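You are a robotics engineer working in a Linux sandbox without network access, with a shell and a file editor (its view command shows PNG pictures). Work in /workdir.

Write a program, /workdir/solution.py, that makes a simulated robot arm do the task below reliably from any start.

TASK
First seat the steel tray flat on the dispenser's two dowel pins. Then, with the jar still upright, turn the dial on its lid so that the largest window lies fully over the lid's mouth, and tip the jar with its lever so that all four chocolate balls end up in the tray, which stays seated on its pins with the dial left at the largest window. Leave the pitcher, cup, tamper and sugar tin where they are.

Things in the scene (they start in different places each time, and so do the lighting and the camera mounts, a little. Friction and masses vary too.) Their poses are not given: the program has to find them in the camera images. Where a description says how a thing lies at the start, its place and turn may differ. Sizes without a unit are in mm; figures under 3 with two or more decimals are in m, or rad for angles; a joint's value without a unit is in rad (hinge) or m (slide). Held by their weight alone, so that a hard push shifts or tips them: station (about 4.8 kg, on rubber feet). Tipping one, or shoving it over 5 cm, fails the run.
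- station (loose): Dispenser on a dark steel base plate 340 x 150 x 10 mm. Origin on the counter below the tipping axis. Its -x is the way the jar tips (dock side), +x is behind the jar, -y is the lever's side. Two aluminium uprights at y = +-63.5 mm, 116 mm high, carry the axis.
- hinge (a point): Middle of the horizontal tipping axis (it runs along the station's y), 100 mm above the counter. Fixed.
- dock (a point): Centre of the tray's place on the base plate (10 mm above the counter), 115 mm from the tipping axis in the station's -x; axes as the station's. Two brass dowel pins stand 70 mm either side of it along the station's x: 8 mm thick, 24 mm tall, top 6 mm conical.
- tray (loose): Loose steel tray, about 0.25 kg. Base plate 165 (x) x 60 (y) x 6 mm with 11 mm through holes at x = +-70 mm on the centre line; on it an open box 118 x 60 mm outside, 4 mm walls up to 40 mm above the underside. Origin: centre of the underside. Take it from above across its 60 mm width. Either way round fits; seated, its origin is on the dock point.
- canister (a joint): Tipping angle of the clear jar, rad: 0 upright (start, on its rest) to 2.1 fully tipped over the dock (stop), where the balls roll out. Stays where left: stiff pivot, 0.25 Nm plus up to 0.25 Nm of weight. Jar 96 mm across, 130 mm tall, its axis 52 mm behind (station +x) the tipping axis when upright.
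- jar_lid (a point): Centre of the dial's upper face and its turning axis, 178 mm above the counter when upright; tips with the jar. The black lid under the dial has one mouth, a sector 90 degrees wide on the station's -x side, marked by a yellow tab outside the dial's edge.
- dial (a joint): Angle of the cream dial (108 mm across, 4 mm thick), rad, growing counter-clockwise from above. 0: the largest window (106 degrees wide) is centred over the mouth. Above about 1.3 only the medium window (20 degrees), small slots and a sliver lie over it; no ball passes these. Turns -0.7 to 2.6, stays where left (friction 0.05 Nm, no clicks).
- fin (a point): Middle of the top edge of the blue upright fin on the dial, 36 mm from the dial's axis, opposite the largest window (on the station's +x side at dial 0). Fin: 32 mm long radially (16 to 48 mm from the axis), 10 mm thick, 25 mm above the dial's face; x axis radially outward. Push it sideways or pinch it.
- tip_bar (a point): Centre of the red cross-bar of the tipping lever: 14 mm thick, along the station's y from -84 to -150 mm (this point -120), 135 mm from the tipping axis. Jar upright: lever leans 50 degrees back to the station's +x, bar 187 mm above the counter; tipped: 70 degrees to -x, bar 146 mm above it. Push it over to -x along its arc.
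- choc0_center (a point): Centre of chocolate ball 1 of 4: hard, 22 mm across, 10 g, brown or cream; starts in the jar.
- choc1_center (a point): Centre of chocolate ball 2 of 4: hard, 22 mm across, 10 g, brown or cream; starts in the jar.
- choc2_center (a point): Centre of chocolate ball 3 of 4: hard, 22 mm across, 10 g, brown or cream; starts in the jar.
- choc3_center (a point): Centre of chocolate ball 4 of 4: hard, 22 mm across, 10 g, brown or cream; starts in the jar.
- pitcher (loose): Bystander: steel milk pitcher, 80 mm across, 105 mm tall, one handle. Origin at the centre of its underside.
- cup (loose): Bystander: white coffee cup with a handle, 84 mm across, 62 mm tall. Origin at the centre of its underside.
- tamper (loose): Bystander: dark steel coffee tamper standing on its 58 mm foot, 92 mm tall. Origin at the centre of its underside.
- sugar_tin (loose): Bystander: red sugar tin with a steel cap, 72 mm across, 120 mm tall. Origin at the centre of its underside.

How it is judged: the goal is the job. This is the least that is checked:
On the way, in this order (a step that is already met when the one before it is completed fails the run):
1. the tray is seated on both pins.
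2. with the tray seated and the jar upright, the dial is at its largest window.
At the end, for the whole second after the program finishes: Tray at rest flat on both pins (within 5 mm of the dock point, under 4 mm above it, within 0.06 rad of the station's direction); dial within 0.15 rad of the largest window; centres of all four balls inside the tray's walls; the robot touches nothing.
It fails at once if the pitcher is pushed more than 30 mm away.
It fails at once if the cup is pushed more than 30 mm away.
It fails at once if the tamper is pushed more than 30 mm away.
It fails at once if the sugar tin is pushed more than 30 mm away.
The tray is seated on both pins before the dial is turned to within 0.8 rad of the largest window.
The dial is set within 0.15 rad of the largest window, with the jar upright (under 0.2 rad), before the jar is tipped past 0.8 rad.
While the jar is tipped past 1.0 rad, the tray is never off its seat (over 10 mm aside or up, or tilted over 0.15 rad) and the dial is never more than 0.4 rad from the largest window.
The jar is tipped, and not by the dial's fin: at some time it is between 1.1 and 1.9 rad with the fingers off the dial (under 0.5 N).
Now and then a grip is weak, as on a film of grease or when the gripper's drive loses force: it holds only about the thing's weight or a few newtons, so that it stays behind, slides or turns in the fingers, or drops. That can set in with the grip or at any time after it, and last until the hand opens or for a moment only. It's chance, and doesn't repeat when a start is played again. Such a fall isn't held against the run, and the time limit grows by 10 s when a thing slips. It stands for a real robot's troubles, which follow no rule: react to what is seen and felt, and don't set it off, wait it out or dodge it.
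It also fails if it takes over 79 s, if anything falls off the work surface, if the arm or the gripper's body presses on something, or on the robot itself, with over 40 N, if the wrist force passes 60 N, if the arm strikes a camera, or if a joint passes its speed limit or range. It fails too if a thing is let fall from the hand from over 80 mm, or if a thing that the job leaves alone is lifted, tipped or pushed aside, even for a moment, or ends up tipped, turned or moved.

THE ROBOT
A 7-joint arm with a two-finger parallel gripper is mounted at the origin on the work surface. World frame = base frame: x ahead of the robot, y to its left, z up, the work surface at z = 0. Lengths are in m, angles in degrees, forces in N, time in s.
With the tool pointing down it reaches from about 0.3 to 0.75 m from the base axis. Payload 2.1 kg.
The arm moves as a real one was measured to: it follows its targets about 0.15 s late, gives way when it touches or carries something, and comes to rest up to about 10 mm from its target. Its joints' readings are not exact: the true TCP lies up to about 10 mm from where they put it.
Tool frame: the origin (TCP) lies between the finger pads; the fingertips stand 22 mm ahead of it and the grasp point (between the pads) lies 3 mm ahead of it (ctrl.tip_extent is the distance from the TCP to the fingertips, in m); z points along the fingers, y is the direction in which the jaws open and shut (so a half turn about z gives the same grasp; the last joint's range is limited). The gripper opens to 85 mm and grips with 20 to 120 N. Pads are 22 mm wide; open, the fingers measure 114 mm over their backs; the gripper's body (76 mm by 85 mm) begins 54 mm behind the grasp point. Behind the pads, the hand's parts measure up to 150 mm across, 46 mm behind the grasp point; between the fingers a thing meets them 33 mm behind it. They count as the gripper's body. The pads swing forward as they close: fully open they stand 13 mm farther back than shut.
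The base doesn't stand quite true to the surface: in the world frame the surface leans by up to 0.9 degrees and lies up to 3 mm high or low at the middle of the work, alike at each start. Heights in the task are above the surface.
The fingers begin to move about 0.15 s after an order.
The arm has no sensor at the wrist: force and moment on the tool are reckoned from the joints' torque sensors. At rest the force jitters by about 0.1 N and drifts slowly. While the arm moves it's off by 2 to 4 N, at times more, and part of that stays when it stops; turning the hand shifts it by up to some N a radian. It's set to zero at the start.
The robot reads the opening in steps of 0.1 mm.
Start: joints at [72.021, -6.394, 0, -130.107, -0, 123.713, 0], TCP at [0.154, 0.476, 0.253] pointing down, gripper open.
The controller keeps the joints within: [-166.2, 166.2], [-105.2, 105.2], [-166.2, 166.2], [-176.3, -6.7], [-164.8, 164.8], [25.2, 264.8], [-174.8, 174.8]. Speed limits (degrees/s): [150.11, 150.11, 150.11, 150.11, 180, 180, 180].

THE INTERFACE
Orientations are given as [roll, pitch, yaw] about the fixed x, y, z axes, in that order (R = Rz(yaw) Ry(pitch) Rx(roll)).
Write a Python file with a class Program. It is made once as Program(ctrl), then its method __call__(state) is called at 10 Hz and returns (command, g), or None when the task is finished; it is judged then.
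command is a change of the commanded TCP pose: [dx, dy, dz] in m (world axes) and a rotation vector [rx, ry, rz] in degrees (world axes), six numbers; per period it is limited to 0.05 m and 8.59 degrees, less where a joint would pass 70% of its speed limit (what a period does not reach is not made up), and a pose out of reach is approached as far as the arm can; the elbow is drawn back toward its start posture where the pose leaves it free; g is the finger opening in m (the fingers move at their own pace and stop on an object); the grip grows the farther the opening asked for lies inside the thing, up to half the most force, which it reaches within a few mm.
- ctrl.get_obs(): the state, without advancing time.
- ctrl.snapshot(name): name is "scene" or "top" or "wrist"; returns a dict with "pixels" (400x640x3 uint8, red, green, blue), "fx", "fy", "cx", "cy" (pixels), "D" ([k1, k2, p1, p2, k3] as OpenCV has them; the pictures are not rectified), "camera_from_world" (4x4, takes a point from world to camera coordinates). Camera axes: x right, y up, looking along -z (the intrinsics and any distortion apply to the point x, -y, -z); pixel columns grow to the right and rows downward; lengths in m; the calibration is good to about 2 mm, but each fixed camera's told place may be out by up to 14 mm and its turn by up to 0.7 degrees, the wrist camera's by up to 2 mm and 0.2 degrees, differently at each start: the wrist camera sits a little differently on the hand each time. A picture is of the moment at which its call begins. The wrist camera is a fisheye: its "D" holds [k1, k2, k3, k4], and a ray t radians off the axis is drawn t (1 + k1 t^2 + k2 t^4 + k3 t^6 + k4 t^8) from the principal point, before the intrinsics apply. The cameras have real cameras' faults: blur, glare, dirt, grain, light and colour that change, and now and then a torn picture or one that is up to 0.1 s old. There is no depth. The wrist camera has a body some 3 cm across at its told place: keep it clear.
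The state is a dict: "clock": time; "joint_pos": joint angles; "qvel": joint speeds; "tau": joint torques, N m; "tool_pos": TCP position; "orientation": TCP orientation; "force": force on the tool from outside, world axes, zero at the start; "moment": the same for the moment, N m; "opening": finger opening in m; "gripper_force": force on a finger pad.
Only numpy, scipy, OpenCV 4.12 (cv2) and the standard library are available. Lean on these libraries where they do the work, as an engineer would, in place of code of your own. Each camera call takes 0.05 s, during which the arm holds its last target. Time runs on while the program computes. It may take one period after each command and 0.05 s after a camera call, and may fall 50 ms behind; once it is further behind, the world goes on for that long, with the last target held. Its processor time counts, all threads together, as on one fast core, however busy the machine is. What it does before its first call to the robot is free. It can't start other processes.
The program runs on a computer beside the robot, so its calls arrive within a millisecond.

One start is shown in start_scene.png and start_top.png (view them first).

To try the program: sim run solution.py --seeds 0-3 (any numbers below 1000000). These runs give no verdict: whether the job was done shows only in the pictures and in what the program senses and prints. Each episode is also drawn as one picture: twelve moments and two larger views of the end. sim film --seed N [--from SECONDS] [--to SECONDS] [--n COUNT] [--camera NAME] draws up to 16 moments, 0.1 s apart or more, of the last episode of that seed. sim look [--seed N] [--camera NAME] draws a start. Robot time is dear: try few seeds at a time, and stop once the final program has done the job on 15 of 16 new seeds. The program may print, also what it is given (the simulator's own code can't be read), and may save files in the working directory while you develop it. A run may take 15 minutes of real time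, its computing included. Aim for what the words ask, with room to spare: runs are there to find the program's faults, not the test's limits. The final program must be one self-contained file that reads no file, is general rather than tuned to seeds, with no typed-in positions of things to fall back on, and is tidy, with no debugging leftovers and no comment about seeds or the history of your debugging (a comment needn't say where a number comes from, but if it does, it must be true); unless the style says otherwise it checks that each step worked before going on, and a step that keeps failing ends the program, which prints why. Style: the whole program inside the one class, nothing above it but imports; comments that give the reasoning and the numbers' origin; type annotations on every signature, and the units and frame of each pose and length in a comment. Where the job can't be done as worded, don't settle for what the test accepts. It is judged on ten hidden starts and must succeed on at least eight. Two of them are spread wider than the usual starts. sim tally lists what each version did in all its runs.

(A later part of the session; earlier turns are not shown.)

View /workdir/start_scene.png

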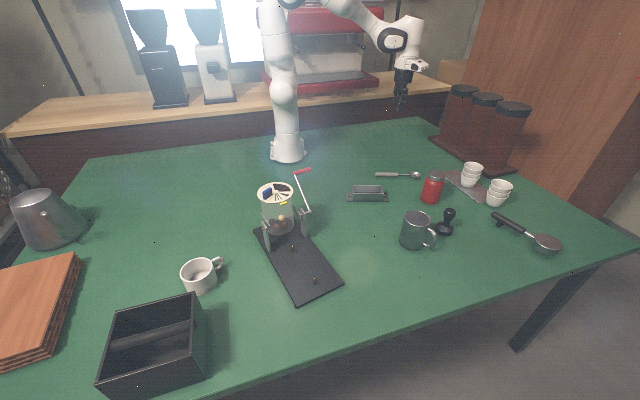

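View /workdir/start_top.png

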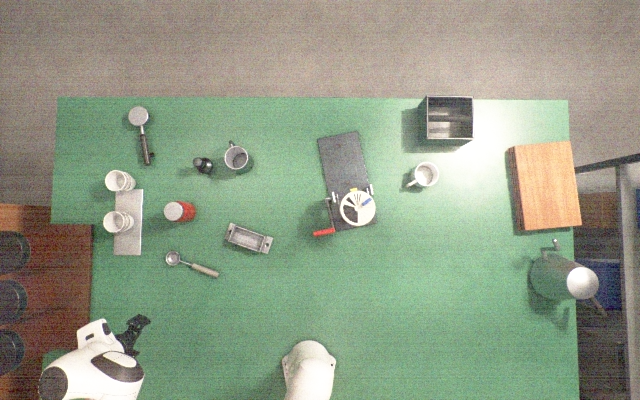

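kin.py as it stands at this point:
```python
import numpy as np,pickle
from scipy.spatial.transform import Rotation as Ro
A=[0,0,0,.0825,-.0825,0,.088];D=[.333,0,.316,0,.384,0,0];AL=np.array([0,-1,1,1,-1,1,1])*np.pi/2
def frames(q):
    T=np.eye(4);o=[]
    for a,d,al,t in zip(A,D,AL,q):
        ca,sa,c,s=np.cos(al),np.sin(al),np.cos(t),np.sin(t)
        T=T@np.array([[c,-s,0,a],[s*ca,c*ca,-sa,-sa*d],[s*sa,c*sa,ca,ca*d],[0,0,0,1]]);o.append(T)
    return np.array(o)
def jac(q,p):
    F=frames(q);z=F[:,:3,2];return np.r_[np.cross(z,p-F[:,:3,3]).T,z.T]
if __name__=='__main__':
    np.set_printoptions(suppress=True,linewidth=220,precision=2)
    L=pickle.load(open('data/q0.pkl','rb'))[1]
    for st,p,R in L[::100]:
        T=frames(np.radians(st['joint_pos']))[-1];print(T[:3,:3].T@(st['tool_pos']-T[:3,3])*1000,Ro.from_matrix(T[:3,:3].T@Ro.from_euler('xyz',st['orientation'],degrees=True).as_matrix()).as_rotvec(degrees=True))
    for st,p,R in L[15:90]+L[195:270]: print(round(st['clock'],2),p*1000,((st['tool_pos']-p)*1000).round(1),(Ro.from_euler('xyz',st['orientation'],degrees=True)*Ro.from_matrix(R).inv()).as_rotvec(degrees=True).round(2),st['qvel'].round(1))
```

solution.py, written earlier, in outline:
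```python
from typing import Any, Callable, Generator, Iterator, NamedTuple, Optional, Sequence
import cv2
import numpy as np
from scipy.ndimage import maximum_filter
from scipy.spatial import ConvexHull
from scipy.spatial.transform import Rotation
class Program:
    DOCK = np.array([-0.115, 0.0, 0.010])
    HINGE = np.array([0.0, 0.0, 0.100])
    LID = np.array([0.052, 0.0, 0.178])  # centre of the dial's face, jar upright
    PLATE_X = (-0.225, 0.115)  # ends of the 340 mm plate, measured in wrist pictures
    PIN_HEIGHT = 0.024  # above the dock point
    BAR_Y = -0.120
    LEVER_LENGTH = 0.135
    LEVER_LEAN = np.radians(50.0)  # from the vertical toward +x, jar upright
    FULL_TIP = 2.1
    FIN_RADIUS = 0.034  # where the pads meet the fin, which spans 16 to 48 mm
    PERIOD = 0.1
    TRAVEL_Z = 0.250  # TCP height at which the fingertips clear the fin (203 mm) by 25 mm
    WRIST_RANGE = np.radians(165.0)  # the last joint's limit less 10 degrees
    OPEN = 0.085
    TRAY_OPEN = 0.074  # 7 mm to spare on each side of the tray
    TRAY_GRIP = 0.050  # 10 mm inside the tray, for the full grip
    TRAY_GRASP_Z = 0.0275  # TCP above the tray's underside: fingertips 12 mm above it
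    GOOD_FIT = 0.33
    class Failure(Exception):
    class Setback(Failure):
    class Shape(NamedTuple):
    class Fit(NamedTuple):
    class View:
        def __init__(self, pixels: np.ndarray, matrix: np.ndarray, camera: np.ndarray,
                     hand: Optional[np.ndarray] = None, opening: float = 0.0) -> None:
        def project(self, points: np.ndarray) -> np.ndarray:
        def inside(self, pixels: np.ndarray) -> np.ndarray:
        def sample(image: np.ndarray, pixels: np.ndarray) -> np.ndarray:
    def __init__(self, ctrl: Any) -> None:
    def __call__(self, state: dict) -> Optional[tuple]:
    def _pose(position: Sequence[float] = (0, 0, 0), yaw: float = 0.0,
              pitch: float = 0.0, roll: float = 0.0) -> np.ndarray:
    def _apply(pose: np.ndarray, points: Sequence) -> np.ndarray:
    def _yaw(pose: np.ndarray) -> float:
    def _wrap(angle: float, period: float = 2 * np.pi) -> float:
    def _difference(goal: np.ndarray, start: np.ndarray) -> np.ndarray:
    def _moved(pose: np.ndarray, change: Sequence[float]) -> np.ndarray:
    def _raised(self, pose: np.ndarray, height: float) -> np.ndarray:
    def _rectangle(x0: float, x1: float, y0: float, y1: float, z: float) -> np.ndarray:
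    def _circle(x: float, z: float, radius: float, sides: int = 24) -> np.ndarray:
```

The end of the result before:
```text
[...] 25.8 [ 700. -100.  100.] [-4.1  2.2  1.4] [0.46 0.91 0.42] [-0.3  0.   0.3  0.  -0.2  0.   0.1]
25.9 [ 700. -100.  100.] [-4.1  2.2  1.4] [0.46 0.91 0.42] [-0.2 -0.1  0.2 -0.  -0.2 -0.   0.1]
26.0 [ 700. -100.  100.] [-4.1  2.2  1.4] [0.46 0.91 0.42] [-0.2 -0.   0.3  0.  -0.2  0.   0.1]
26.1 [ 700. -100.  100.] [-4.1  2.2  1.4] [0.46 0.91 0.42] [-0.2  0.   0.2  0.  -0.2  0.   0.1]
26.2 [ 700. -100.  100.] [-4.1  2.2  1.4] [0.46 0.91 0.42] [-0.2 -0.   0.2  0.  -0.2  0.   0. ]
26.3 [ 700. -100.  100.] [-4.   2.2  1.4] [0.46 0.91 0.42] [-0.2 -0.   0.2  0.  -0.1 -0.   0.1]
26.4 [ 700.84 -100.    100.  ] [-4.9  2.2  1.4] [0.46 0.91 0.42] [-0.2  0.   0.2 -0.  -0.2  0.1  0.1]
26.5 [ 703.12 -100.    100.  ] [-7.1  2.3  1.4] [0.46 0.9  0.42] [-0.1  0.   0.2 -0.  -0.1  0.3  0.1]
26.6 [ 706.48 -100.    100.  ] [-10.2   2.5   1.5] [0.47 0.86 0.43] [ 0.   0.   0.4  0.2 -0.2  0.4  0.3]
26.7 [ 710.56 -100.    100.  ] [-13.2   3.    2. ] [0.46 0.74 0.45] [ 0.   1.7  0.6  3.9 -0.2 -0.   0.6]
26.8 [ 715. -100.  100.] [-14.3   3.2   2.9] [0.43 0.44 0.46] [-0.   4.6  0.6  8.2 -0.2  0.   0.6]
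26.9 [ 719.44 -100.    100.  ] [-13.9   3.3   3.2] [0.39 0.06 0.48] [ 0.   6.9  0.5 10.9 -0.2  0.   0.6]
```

```bash
cd /workdir; cat > ident.py <<'E'
from kin import *
from scipy.optimize import least_squares
np.set_printoptions(suppress=True,linewidth=220,precision=3)
rows=[]
for f in ('q0','p0'):
  L=pickle.load(open(f'data/{f}.pkl','rb'))[1]
  for i in range(6,len(L)-1):
    st=L[i][0]
    if L[i+1][0]['clock']-L[i-5][0]['clock']>.61: continue
    R=Ro.from_euler('xyz',st['orientation'],degrees=True)
    E=np.array([np.r_[L[i-k][1]-st['tool_pos'],(Ro.from_matrix(L[i-k][2])*R.inv()).as_rotvec()] for k in range(5)])
    rows.append((jac(np.radians(st['joint_pos']),st['tool_pos']),st['qvel'],E,st['tau'],(L[i+1][0]['qvel']-L[i-1][0]['qvel'])/.2))
J,V,E,TAU,AC=[np.array(x) for x in zip(*rows)]
ok=(np.abs(V[:,[1,3,5]])>.3).all(1);print(ok.sum(),len(ok))
J,V,E,TAU,AC=J[ok],V[ok],E[ok],TAU[ok],AC[ok]
W=np.r_[1000,1000,1000,150,150,150]
def run(kind):
  def model(x):
    f=x[:7];w=np.r_[x[7:10],1-x[7:10].sum()]
    s=np.tanh(V/.3)
    if kind==0: e=np.einsum('nij,nj->ni',J,f*s/100)
    else:
      Kq=np.diag([40,30,50,25,35,25,10.]);Kx=np.diag([x[10]*400]*3+[x[11]*15]*3)
      K=Kq+J.transpose(0,2,1)@Kx@J
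      e=(J@np.linalg.solve(K,(s*(f+(kind==2)*x[12]*.01*np.abs(TAU)))[...,None]))[...,0]
    e=e+np.einsum('nij,nj->ni',J,np.radians(V)*x[13:20]*.01)
    return ((np.einsum('k,nki->ni',w,E[:,:4])-e)*W)
  r=least_squares(lambda x:np.r_[model(x).ravel(),x[13:20]*3],np.r_[[.5]*7,.2,.4,.3,1,1,0,[0]*7],loss='soft_l1');print(kind,r.x,model(r.x).std(0))
for k in (0,1,2): run(k)
E
python3 ident.py
```

```text
147 568
0 [  0.29   -0.028   0.17   -0.02    1.29    1.347   1.487  -1.246   3.698  -2.568  19.434 -50.008  65.255  -5.67    0.165  -3.467   0.215   0.109   2.205   0.519] [2.788 1.745 3.018 1.219 1.687 1.067]
1 [  1.3     2.146   0.496   0.717   1.008   1.019   0.329  -0.351   1.158   0.274   2.26    0.73  -11.557  -2.148  -0.017  -0.341   0.682   0.522   3.163   4.949] [2.451 1.599 2.184 1.116 1.04  1.211]
2 [ 1.294  1.71   0.452  0.363  1.003  0.989  0.327 -0.25   0.857  0.572  2.315  0.755  1.5   -2.223 -0.028 -0.363  0.703  0.505  3.138  4.925] [2.321 1.574 2.266 1.116 1.034 1.217]
```

```bash
cd /workdir; cat > armsim.py <<'E'
from kin import *
MS=[4.97,.65,3.23,3.59,1.23,1.67,1.8];COM=np.array([(0,0,-.048),(0,-.029,0),(.028,.039,-.067),(-.053,.104,.027),(-.012,.041,-.038),(.06,-.014,-.01),(0,0,.125)])
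def mass(q):
    F=frames(q);z=F[:,:3,2];M=np.zeros((7,7))
    for i in range(7):
        c=F[i,:3,:3]@COM[i]+F[i,:3,3];Jv=np.cross(z,c-F[:,:3,3]).T;Jv[:,i+1:]=0;Jw=z.T.copy();Jw[:,i+1:]=0
        M+=MS[i]*Jv.T@Jv+(.015 if i<6 else .004)*Jw.T@Jw
    return M
def fk(q,l=.2584):
    T=frames(q)[-1].copy();T[:3,3]+=T[:3,2]*l;return T
Q0=np.radians([72.021,-6.394,0,-130.107,0,123.713,0])
def ik(q,p,R,rate):
    for it in range(3):
        T=fk(q);J=jac(q,T[:3,3]);Ji=np.linalg.pinv(J)
        q=q+Ji@np.r_[p-T[:3,3],Ro.from_matrix(R@T[:3,:3].T).as_rotvec()]+(it==0)*rate*(np.eye(7)-Ji@J)@(Q0-q)
    return q
KQ=np.array([40,30,50,25,35,25,10.]);DQ=np.array([4,6,5,5,3,2,1.])
def step(X,q,v,c0,c1,qm,n=10):
    """X batch x params"""
    J=jac(qm,fk(qm,.107)[:3,3]);JT,JR=J[:3].T@J[:3],J[3:].T@J[3:];I=np.eye(7);b=lambda k:X[:,k,None,None]
    K=b(7)*400*JT+b(8)*15*JR+b(9)*np.diag(KQ);Dm=b(10)*37*JT+b(11)*2*JR+I*(X[:,14:21]*DQ)[:,None]
    M=mass(qm)+b(12)*np.diag([.6,.6,.45,.45,.2,.2,.2]);dt=.1/n;A=M+dt*Dm+dt*dt*K;f=X[:,:7]
    for k in range(n):
        u=np.clip(((k+1)/n-X[:,21:22])/X[:,13:14],0,1);c=c0+(c1-c0)*u
        r=(M@v[...,None]+dt*K@(c-q)[...,None])[...,0]
        for it in range(4):
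            for j in range(7):
                s=r[:,j]-(A[:,j]*v).sum(1)+A[:,j,j]*v[:,j];v[:,j]=np.sign(s)*np.maximum(np.abs(s)-dt*f[:,j],0)/A[:,j,j]
        q=q+dt*v
    return q,v
if __name__=='__main__':
    np.set_printoptions(suppress=True,linewidth=220,precision=3)
    L=pickle.load(open('data/q0.pkl','rb'))[1];QM=np.radians([l[0]['joint_pos'] for l in L])
    def cmds(rate):
        C=[QM[0]]
        for l in L[1:]: C.append(ik(C[-1],l[1],l[2],rate))
        return np.array(C)
    best=min((np.abs(cmds(r)-QM)[:,2].mean(),r) for r in (.03,.04,.05,.06,.08,.1,.15));print(best);C=cmds(best[1])
    print(np.degrees(C-QM)[15:80:3])
    JJ=np.array([jac(q,fk(q)[:3,3]) for q in QM])*np.r_[1000,1000,1000,150,150,150][:,None]
    def res(X):
        q=np.tile(QM[0],(len(X),1));v=q*0;o=[]
        for i in range(1,len(L)):
            q,v=step(X,q,v,C[i-1],C[i],QM[i],5);o.append(np.c_[(q-QM[i])@JJ[i].T,(q-QM[i])*30])
        return np.array(o).transpose(1,0,2)
    x=np.log(np.r_[1,1,.6,1,.8,.4,.3,1,1,1,1,1,.5,.6,[1]*7,.1]);x0=x.copy()
    for it in range(10):
        R=res(np.exp(np.vstack([x,x+.05*np.eye(len(x))])));r=R[0].ravel();G=(R[1:].reshape(len(x),-1)-r)/.05
        print(R[0].std(0)[:6],np.exp(x));x=x-np.linalg.solve(G@G.T+np.eye(len(x))*30,G@r+3*(x-x0))
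    np.save('armx.npy',np.exp(x));print(best)
E
time python3 armsim.py
```

```text
(np.float64(0.33960535830767274), 0.15)
[[  3.14   -1.34   -4.046  -0.298  -3.041  -0.111   0.22 ]
 [  4.636  -1.328  -4.434  -0.3    -3.003  -0.105   1.308]
 [  6.301   0.186  -6.614  -1.649  -2.924   2.904   1.352]
 [  8.462   4.832  -9.292  -2.028  -1.725   8.218   0.495]
 [ 10.71    5.881 -10.808  -0.252   1.959   7.328  -2.127]
 [ 10.535   0.639 -10.518   0.157   1.818   1.65   -2.054]
 [ 10.724  -0.132 -10.731  -0.11    1.467   0.785  -1.767]
 [ 11.182  -1.303 -11.372  -0.156   0.46   -0.33   -1.039]
 [ 11.828  -3.15  -12.324  -0.228  -1.564  -3.019   0.412]
 [ 12.676  -3.332 -13.347   0.09   -3.477  -3.903   1.801]
 [ 13.644  -2.828 -14.37    0.256  -4.772  -3.504   2.76 ]
 [ 14.667  -1.998 -15.409   0.237  -5.304  -2.57    3.16 ]
 [ 15.581  -1.667 -16.341   0.229  -5.387  -2.141   3.221]
 [ 16.377  -1.227 -17.158   0.123  -5.245  -1.591   3.11 ]
 [ 17.228   0.742 -17.96   -0.022  -4.283   0.755   2.39 ]
 [ 17.97    1.922 -18.524  -0.152  -2.49    3.196   1.08 ]
 [ 18.372   1.798 -18.624  -0.178  -0.246   3.087  -0.534]
 [ 18.326   1.183 -18.328  -0.192   1.335   2.364  -1.665]
 [ 18.135   0.411 -18.124  -0.195   1.462   1.537  -1.755]
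 [ 18.108   0.411 -18.096  -0.195   1.46    1.499  -1.754]
 [ 18.179   0.411 -18.168  -0.195   1.459   1.498  -1.753]
 [ 18.302   0.411 -18.291  -0.195   1.458   1.498  -1.752]]
[ 5.128  3.829 11.129  2.238  3.732  3.163] [1.  1.  0.6 1.  0.8 0.4 0.3 1.  1.  1.  1.  1.  0.5 0.6 1.  1.  1.  1.  1.  1.  1.  0.1]
[ 4.57   5.957 10.841  2.058  3.285  2.095] [ 0.782  1.606  0.426  1.927  0.772  0.829  0.507  1.629  1.268  1.488  1.382  1.81   2.854  1.576 15.565  1.961  1.539  0.976  2.488  3.817  2.953  0.109]
[ 4.327  3.128 10.717  1.715  3.433  1.523] [ 0.51   2.979  0.268  2.636  1.321  1.174  0.911  2.964  4.914  2.178  2.394  7.079  4.147  0.859 15.042  3.113  4.555  1.495  3.009  5.528  4.326  0.145]
[ 4.36   2.915 10.727  1.678  3.35   1.521] [ 0.404  4.353  0.181  4.314  2.284  2.492  1.536  4.312  7.424  3.34   3.454 10.56   6.725  0.865 18.345  4.722  7.404  2.183  4.094  7.8    6.161  0.187]
[ 4.21   2.9   10.724  1.742  3.396  1.519] [ 0.132  6.653  0.175  4.487  3.461  2.947  2.045  4.561  8.943  5.08   3.455 12.97   8.622  0.672 23.155  5.812 10.076  4.311  6.282 12.189  9.312  0.286]
[ 4.392  2.881 10.735  1.715  3.285  1.473] [ 0.115  6.642  0.187  7.3    4.676  3.989  2.449  5.722 10.254  5.409  3.657 13.876  9.323  0.95  25.598  7.288 10.738  3.351  4.955 11.264  9.455  0.291]
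[ 4.398  2.724 10.644  1.708  3.329  1.487] [ 0.112 20.842  0.21  21.026 13.957 10.908  7.301 16.883 25.717 17.833  7.819 31.185 27.834  1.351 70.81  19.958 30.472  9.258 12.352 32.679 23.976  0.334]
[ 4.192  2.688 10.662  1.791  3.387  1.543] [  0.13   80.518   0.242  54.377  51.13   35.689  24.201  44.288  65.902  75.986  16.35   87.12  100.631   1.681 234.542  67.547 122.067  61.424  56.45  141.544  85.17    0.25 ]
[ 4.25   2.709 10.47   1.777  3.413  1.487] [  0.156 197.556   0.269 124.786 169.726 105.625  83.359 122.175 246.33  237.475  37.097 301.513 325.499   2.039 655.099 224.869 323.083 149.129 175.73  415.685 284.313   0.244]
[ 4.513  3.236 10.443  1.853  3.427  1.599] [  0.186  96.794   0.294  58.651 104.631  61.017  45.533  39.66  122.383 153.41   14.87  197.862 233.643   0.52  402.038 154.67  263.733 132.618 223.401 351.372 251.784   0.108]
(np.float64(0.33960535830767274), 0.15)

real	0m12.381s
user	0m12.875s
sys	0m0.076s
```

```bash
cd /workdir; python3 - <<'E'
s=open('armsim.py').read()
a=s.index("    def cmds(rate)");b=s.index("    JJ=")
s=s[:a]+'''    C=np.array([ik(QM[min(i+2,len(L)-1)],l[1],l[2],0) for i,l in enumerate(L)])
    print(np.degrees(C-QM)[15:280:6])
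'''+s[b:]
s=s.replace(";print(best)","").replace("r=(M@v[...,None]+dt*K@(c-q)[...,None])[...,0]","r=(M@v[...,None]+dt*K@(c-q)[...,None])[...,0]+dt*np.log(X[:,22:29])").replace("[1]*7,.1])","[1]*7,.1,[1]*7])").replace("(q-QM[i])*30","(q-QM[i])*10").replace("G@r+3*","G@r+10*")
open('armsim.py','w').write(s)
E
time python3 armsim.py
```

```text
[[-1.382 -0.706  0.294 -0.37  -0.886  0.18  -1.496]
 [-0.837  1.071  0.383 -1.75   0.414  3.298 -1.258]
 [-0.415  6.097  0.548 -0.261  3.301  7.353 -3.088]
 [-0.829 -0.14   0.81  -0.11   1.402  0.785 -1.721]
 [-0.752 -2.924  0.546 -0.239  0.148 -2.99  -0.814]
 [-0.718 -2.234  0.54   0.202 -0.666 -3.343 -0.215]
 [-0.502 -0.951  0.36   0.161 -0.453 -1.932 -0.365]
 [-0.254  1.329  0.153 -0.071  0.077  0.895 -0.757]
 [-0.189  1.943  0.166 -0.182  1.038  3.097 -1.452]
 [-0.207  0.401  0.199 -0.195  1.363  1.537 -1.685]
 [-0.163  0.401  0.156 -0.195  1.36   1.498 -1.683]
 [-0.129  0.401  0.121 -0.195  1.358  1.498 -1.681]
 [-0.537  2.002  0.121  1.751  1.548  0.702 -2.275]
 [-0.453  1.438  0.214  1.541  1.529 -0.45  -2.074]
 [-0.276  0.592  0.315  0.641  1.474 -0.45  -1.735]
 [-0.051 -2.221  0.593 -2.212  1.092  0.702 -0.017]
 [ 0.138 -1.358  0.184 -1.316  0.93   1.338  0.473]
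 [-0.442 -1.612 -0.014 -1.645  0.913  1.398 -0.317]
 [-0.62  -1.905 -0.443 -1.873  0.737  1.452 -2.344]
 [-0.112 -1.33  -0.184 -1.216  0.676  1.257 -1.489]
 [ 0.097 -0.449  1.065 -0.074  0.877  0.766  0.347]
 [ 0.489  1.071  0.372  0.905  0.917  0.239  1.024]
 [ 0.243  0.824  0.214  0.629  0.915  0.221  1.112]
 [ 0.242  0.824  0.195  0.628  0.915  0.221  7.445]
 [ 0.199  0.824  0.186  0.628  0.915  0.221  1.624]
 [ 0.296 -6.039  0.115  0.627  1.114 -7.228  0.336]
 [ 0.293 -2.017 -0.133  2.478  1.132 -6.131  0.239]
 [ 0.318  0.549 -0.675  0.807  0.843 -1.353  0.181]
 [-2.558  7.189 -2.315  7.076 -0.435 -0.916 -2.167]
 [-3.79   9.934  0.155 13.659  3.56  -6.827 -1.562]
 [-1.646  2.4    1.393  4.658  1.025 -3.824 -0.053]
 [-0.685  1.25   0.814 -0.931 -0.062  1.686  0.454]
 [-0.496  1.728  0.657 -1.285 -0.08   4.497  0.342]
 [-0.2   -0.078  0.208 -0.085 -0.492  0.939  0.66 ]
 [-0.111 -1.227  0.079 -0.29  -0.51  -0.648  0.671]
 [-0.064 -0.976 -0.028  0.456 -0.518 -2.59   0.686]
 [-0.009 -0.365 -0.076  0.326 -0.448 -1.729  0.654]
 [ 0.024  0.334 -0.1   -0.026 -0.385 -0.521  0.615]
 [ 0.08   0.95  -0.132 -0.12  -0.261  2.132  0.552]
 [ 0.097  0.264 -0.166 -0.051 -0.235  1.33   0.529]
 [ 0.111  0.241 -0.186 -0.052 -0.228  1.257  0.522]
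 [ 0.123  0.238 -0.201 -0.052 -0.217  1.256  0.516]
 [ 0.106  2.102 -0.168  3.145 -0.247 -0.242  0.633]
 [ 0.115  1.987 -0.284  3.633 -0.227 -2.75   0.629]
 [ 0.078  0.548 -0.263  1.082 -0.205 -1.516  0.529]]
[3.213 2.903 2.004 0.858 1.754 2.775] [1.  1.  0.6 1.  0.8 0.4 0.3 1.  1.  1.  1.  1.  0.5 0.6 1.  1.  1.  1.  1.  1.  1.  0.1 1.  1.  1.  1.  1.  1.  1. ]
[0.74  0.62  0.734 0.378 0.371 0.364] [0.731 1.297 0.538 0.712 0.732 0.785 0.331 1.397 0.857 0.862 1.055 1.066 0.387 2.94  1.371 0.876 1.143 0.966 1.061 1.351 1.189 0.179 0.882 1.603 1.266 0.835 0.951 0.983 1.052]
[0.476 0.539 0.576 0.307 0.176 0.178] [0.674 1.441 0.607 0.636 0.739 0.71  0.316 1.563 0.773 0.894 1.09  0.901 0.446 3.305 1.561 0.911 1.087 1.102 1.004 1.194 1.137 0.206 0.903 1.844 1.286 0.757 0.951 1.001 1.044]
[0.461 0.538 0.578 0.309 0.171 0.179] [0.652 1.441 0.623 0.618 0.733 0.704 0.312 1.554 0.761 0.886 1.084 0.885 0.462 3.181 1.624 0.911 1.032 1.101 0.998 1.169 1.13  0.211 0.893 1.872 1.303 0.745 0.952 0.998 1.043]
[0.46  0.539 0.577 0.307 0.169 0.18 ] [0.651 1.442 0.633 0.616 0.732 0.703 0.312 1.556 0.761 0.886 1.084 0.884 0.466 3.138 1.648 0.911 0.998 1.103 1.    1.168 1.13  0.218 0.888 1.873 1.315 0.744 0.951 0.998 1.043]
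[0.459 0.54  0.577 0.306 0.169 0.18 ] [0.65  1.445 0.639 0.616 0.734 0.705 0.313 1.559 0.764 0.888 1.086 0.886 0.468 3.107 1.657 0.913 0.984 1.105 1.001 1.169 1.134 0.226 0.888 1.876 1.32  0.744 0.95  0.998 1.043]
[0.459 0.54  0.576 0.306 0.169 0.18 ] [0.651 1.447 0.642 0.617 0.735 0.706 0.313 1.562 0.766 0.889 1.087 0.888 0.469 3.076 1.656 0.914 0.976 1.106 1.002 1.17  1.135 0.234 0.888 1.879 1.322 0.743 0.95  0.998 1.043]
[0.459 0.539 0.576 0.306 0.169 0.18 ] [0.652 1.448 0.644 0.618 0.736 0.707 0.314 1.564 0.767 0.89  1.087 0.889 0.469 3.032 1.655 0.914 0.973 1.107 1.002 1.17  1.135 0.243 0.888 1.88  1.323 0.743 0.95  0.998 1.043]
[0.459 0.539 0.576 0.306 0.168 0.18 ] [0.652 1.449 0.644 0.618 0.737 0.707 0.314 1.565 0.768 0.89  1.087 0.889 0.469 2.981 1.655 0.915 0.972 1.107 1.002 1.17  1.135 0.253 0.888 1.881 1.323 0.743 0.95  0.998 1.043]
[0.459 0.539 0.575 0.306 0.168 0.179] [0.652 1.449 0.645 0.618 0.737 0.708 0.314 1.566 0.768 0.89  1.087 0.89  0.468 2.923 1.656 0.915 0.971 1.107 1.001 1.17  1.135 0.265 0.888 1.882 1.323 0.743 0.95  0.998 1.043]

real	0m12.212s
user	0m12.653s
sys	0m0.054s
```

```bash
cd /workdir; cat > tune.py <<'E'
import sys
from armsim import *
from solution import Program
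from multiprocessing import Pool
np.set_printoptions(suppress=True,linewidth=220,precision=2)
X0=np.load('armx.npy')
class Arm:
    tip_extent=.022
    def __init__(s,X):
        s.X=X[None];s.q=Q0[None].copy();s.v=s.q*0;s.c=Q0.copy();s.T=fk(Q0);s.t=0
    def get_obs(s):
        T=fk(s.q[0]);return dict(clock=s.t,joint_pos=np.degrees(s.q[0]),qvel=np.degrees(s.v[0]),tool_pos=T[:3,3],orientation=Ro.from_matrix(T[:3,:3]).as_euler('xyz',degrees=True),force=np.zeros(3),opening=.085)
    def step(s,c):
        s.T[:3,3]+=c[:3];s.T[:3,:3]=Ro.from_rotvec(c[3:],degrees=True).as_matrix()@s.T[:3,:3]
        J=jac(s.c,fk(s.c)[:3,3]);n=np.linalg.svd(J)[2][-1]
        c1=ik(s.c-n*n[2]*s.c[2]*.1,s.T[:3,3],s.T[:3,:3],0);s.q,s.v=step(s.X,s.q,s.v,s.c,c1,s.q[0],5);s.c=c1;s.t+=.1
class Ctl(Program):
    def _command(self,hand,gain=1):
        ki,ks,delta,amp,w1,w2,w3,vfade=self.par
        q=np.radians(self.state['joint_pos']);here=self._tcp(self.state)
        J=jac(q,here[:3,3]);Jf=jac(q,here[:3,3]-.1514*here[:3,2]);Ji=np.linalg.pinv(J)
        K=np.diag(KQ*.9)+Jf.T@np.diag([625]*3+[11.5]*3)@Jf
        E=np.array([self._difference(w,here) for w in self.wanted[::-1]])
        e=np.array([w1,w2,w3,1-w1-w2-w3])@E
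        st=self._difference(hand,self.wanted[-1])
        dq=Ji@(st+ks*e)+(np.eye(7)-Ji@J)@np.radians(self.state['qvel'])*.1
        self.s=np.clip(self.s+dq/delta,-1,1)
        fade=1/(1+(np.linalg.norm(E[0]-E[3])/vfade)**2)
        self.I=np.clip(self.I+ki*e*fade,-np.r_[[.015]*3,[.05]*3],np.r_[[.015]*3,[.05]*3])
        trim=self.I+J@np.linalg.solve(K,amp*X0[:7]*self.s)
        ch=self._difference(self._moved(hand,trim),self._moved(self.wanted[-1],self.trim))
        self.wanted,self.trim=[*self.wanted[1:],hand],trim
        return np.r_[ch[:3],np.degrees(ch[3:])],0
def trial(par,seed,verbose=False,cls=None):
    rg=np.random.default_rng(seed);X=X0.copy();X[:7]*=np.exp(rg.normal(0,.15,7));X[22:29]*=np.exp(rg.normal(0,.15,7))
    A=Arm(X);P=(cls or Ctl)(A);P.par=par;P.s=np.zeros(7);P.I=np.zeros(6);P.wanted=[P.wanted[0]]*4
    M=[];sc=np.r_[1,1,1,.08,.08,.08]
    def go(g,rec=None):
        for c,_ in g:
            A.step(c);P.state=A.get_obs();d=P._difference(P._tcp(P.state),P.wanted[-1])*sc*1000
            if verbose: print(f'{A.t:.1f}',P.wanted[-1][:3,3]*1000,d,rec)
            if rec: d[2]*=rec==1;M.append((rec,np.linalg.norm(d)))
    for p,y in (([rg.uniform(.4,.6),rg.uniform(.15,.35)],rg.uniform(-1.5,1.5)),([rg.uniform(.62,.74),rg.uniform(-.28,0)],rg.uniform(-.3,.3))):
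        go(P._move(P._down([*p,.25],y)));go(P._wait(.5))
        go(P._move(P._down([*p,.09],y)));go(P._wait(.5));go(P._wait(.2),1)
        p=p+rg.normal(0,.003,2);y+=rg.normal(0,.01)
        go(P._move(P._down([*p,.09],y)));go(P._wait(.5));go(P._wait(.2),1)
        go(P._move(P._down([*p,.03],y),speed=.07),2);go(P._wait(.3));go(P._wait(.5),1)
        go(P._move(P._down([*p,.07],y),speed=.1),3);go(P._wait(.5));go(P._wait(.2),1)
        go(P._move(P._down([*p,.03],y),speed=.04),2)
        go(P._move(P._down([*p,.25],y)))
    M=np.array(M);return [np.sqrt(np.mean(M[M[:,0]==k,1]**2)) for k in (1,2,3)]+[M[M[:,0]==2,1].max()]
def cost(par):
    r=np.mean([trial(par,s) for s in range(3)],0);return r@[1,1,.3,.2],r
if __name__=='__main__':
    print('no ff',cost([.25,0,1,0,0,.7,.3,9]))
    x=np.array([.2,.3,.002,.9,.15,.5,.35,.05]);b=cost(x);print(b);rg=np.random.default_rng(0)
    with Pool(4) as pool:
        for it in range(14):
            C=[x*np.exp(rg.normal(0,1,8)*[.25,.4,.4,.08,.2,.12,.15,.5]*(rg.random(8)<.6)) for _ in range(12)];R=pool.map(cost,C);k=np.argmin([r[0] for r in R])
            if R[k][0]<b[0]: x,b=C[k],R[k];print(x.round(4).tolist(),b)
E
export OMP_NUM_THREADS=1; time python3 tune.py
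```

```text
no ff (np.float64(13.667460959656468), array([ 4.64,  4.78,  7.35, 10.23]))
(np.float64(4.487246659137062), array([2.03, 1.2 , 2.35, 2.74]))
[0.2331, 0.2823, 0.002, 0.9772, 0.1019, 0.4858, 0.3394, 0.0297] (np.float64(4.092802148490226), array([2.14, 0.98, 1.67, 2.32]))
[0.2331, 0.192, 0.0006, 0.9772, 0.1019, 0.4661, 0.3858, 0.0297] (np.float64(3.661405627596416), array([1.77, 0.9 , 1.91, 2.08]))
[0.2331, 0.192, 0.0004, 0.9772, 0.1019, 0.4661, 0.3858, 0.0297] (np.float64(3.5853223458387133), array([1.68, 0.91, 1.88, 2.15]))
[0.2331, 0.192, 0.0002, 0.9772, 0.1606, 0.4661, 0.3858, 0.033] (np.float64(3.3077742461563857), array([1.53, 0.85, 1.78, 1.98]))
[0.2331, 0.1797, 0.0002, 1.031, 0.2642, 0.4661, 0.33, 0.033] (np.float64(3.1212757022940343), array([1.5 , 0.8 , 1.46, 1.89]))
[0.2331, 0.2041, 0.0002, 1.031, 0.3662, 0.54, 0.33, 0.033] (np.float64(3.0078919500591788), array([1.38, 0.81, 1.46, 1.92]))
[0.2224, 0.2461, 0.0002, 1.0774, 0.3342, 0.4406, 0.33, 0.0381] (np.float64(2.85512045666412), array([1.41, 0.7 , 1.37, 1.68]))
[0.2224, 0.2193, 0.0002, 1.0774, 0.3647, 0.4406, 0.3038, 0.0494] (np.float64(2.7348050234728363), array([1.29, 0.69, 1.37, 1.71]))
[0.1949, 0.1639, 0.0001, 1.0947, 0.3647, 0.4406, 0.2454, 0.0448] (np.float64(2.489756265110601), array([1.07, 0.68, 1.4 , 1.61]))
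[0.1202, 0.1965, 0.0, 1.2027, 0.3647, 0.4406, 0.2243, 0.0448] (np.float64(2.2283278531046604), array([1.03, 0.6 , 1.09, 1.31]))
[0.1136, 0.1965, 0.0001, 1.158, 0.3879, 0.4406, 0.2243, 0.0448] (np.float64(2.1838084569572978), array([0.91, 0.6 , 1.35, 1.34]))

real	2m39.690s
user	9m27.587s
sys	0m0.196s
```

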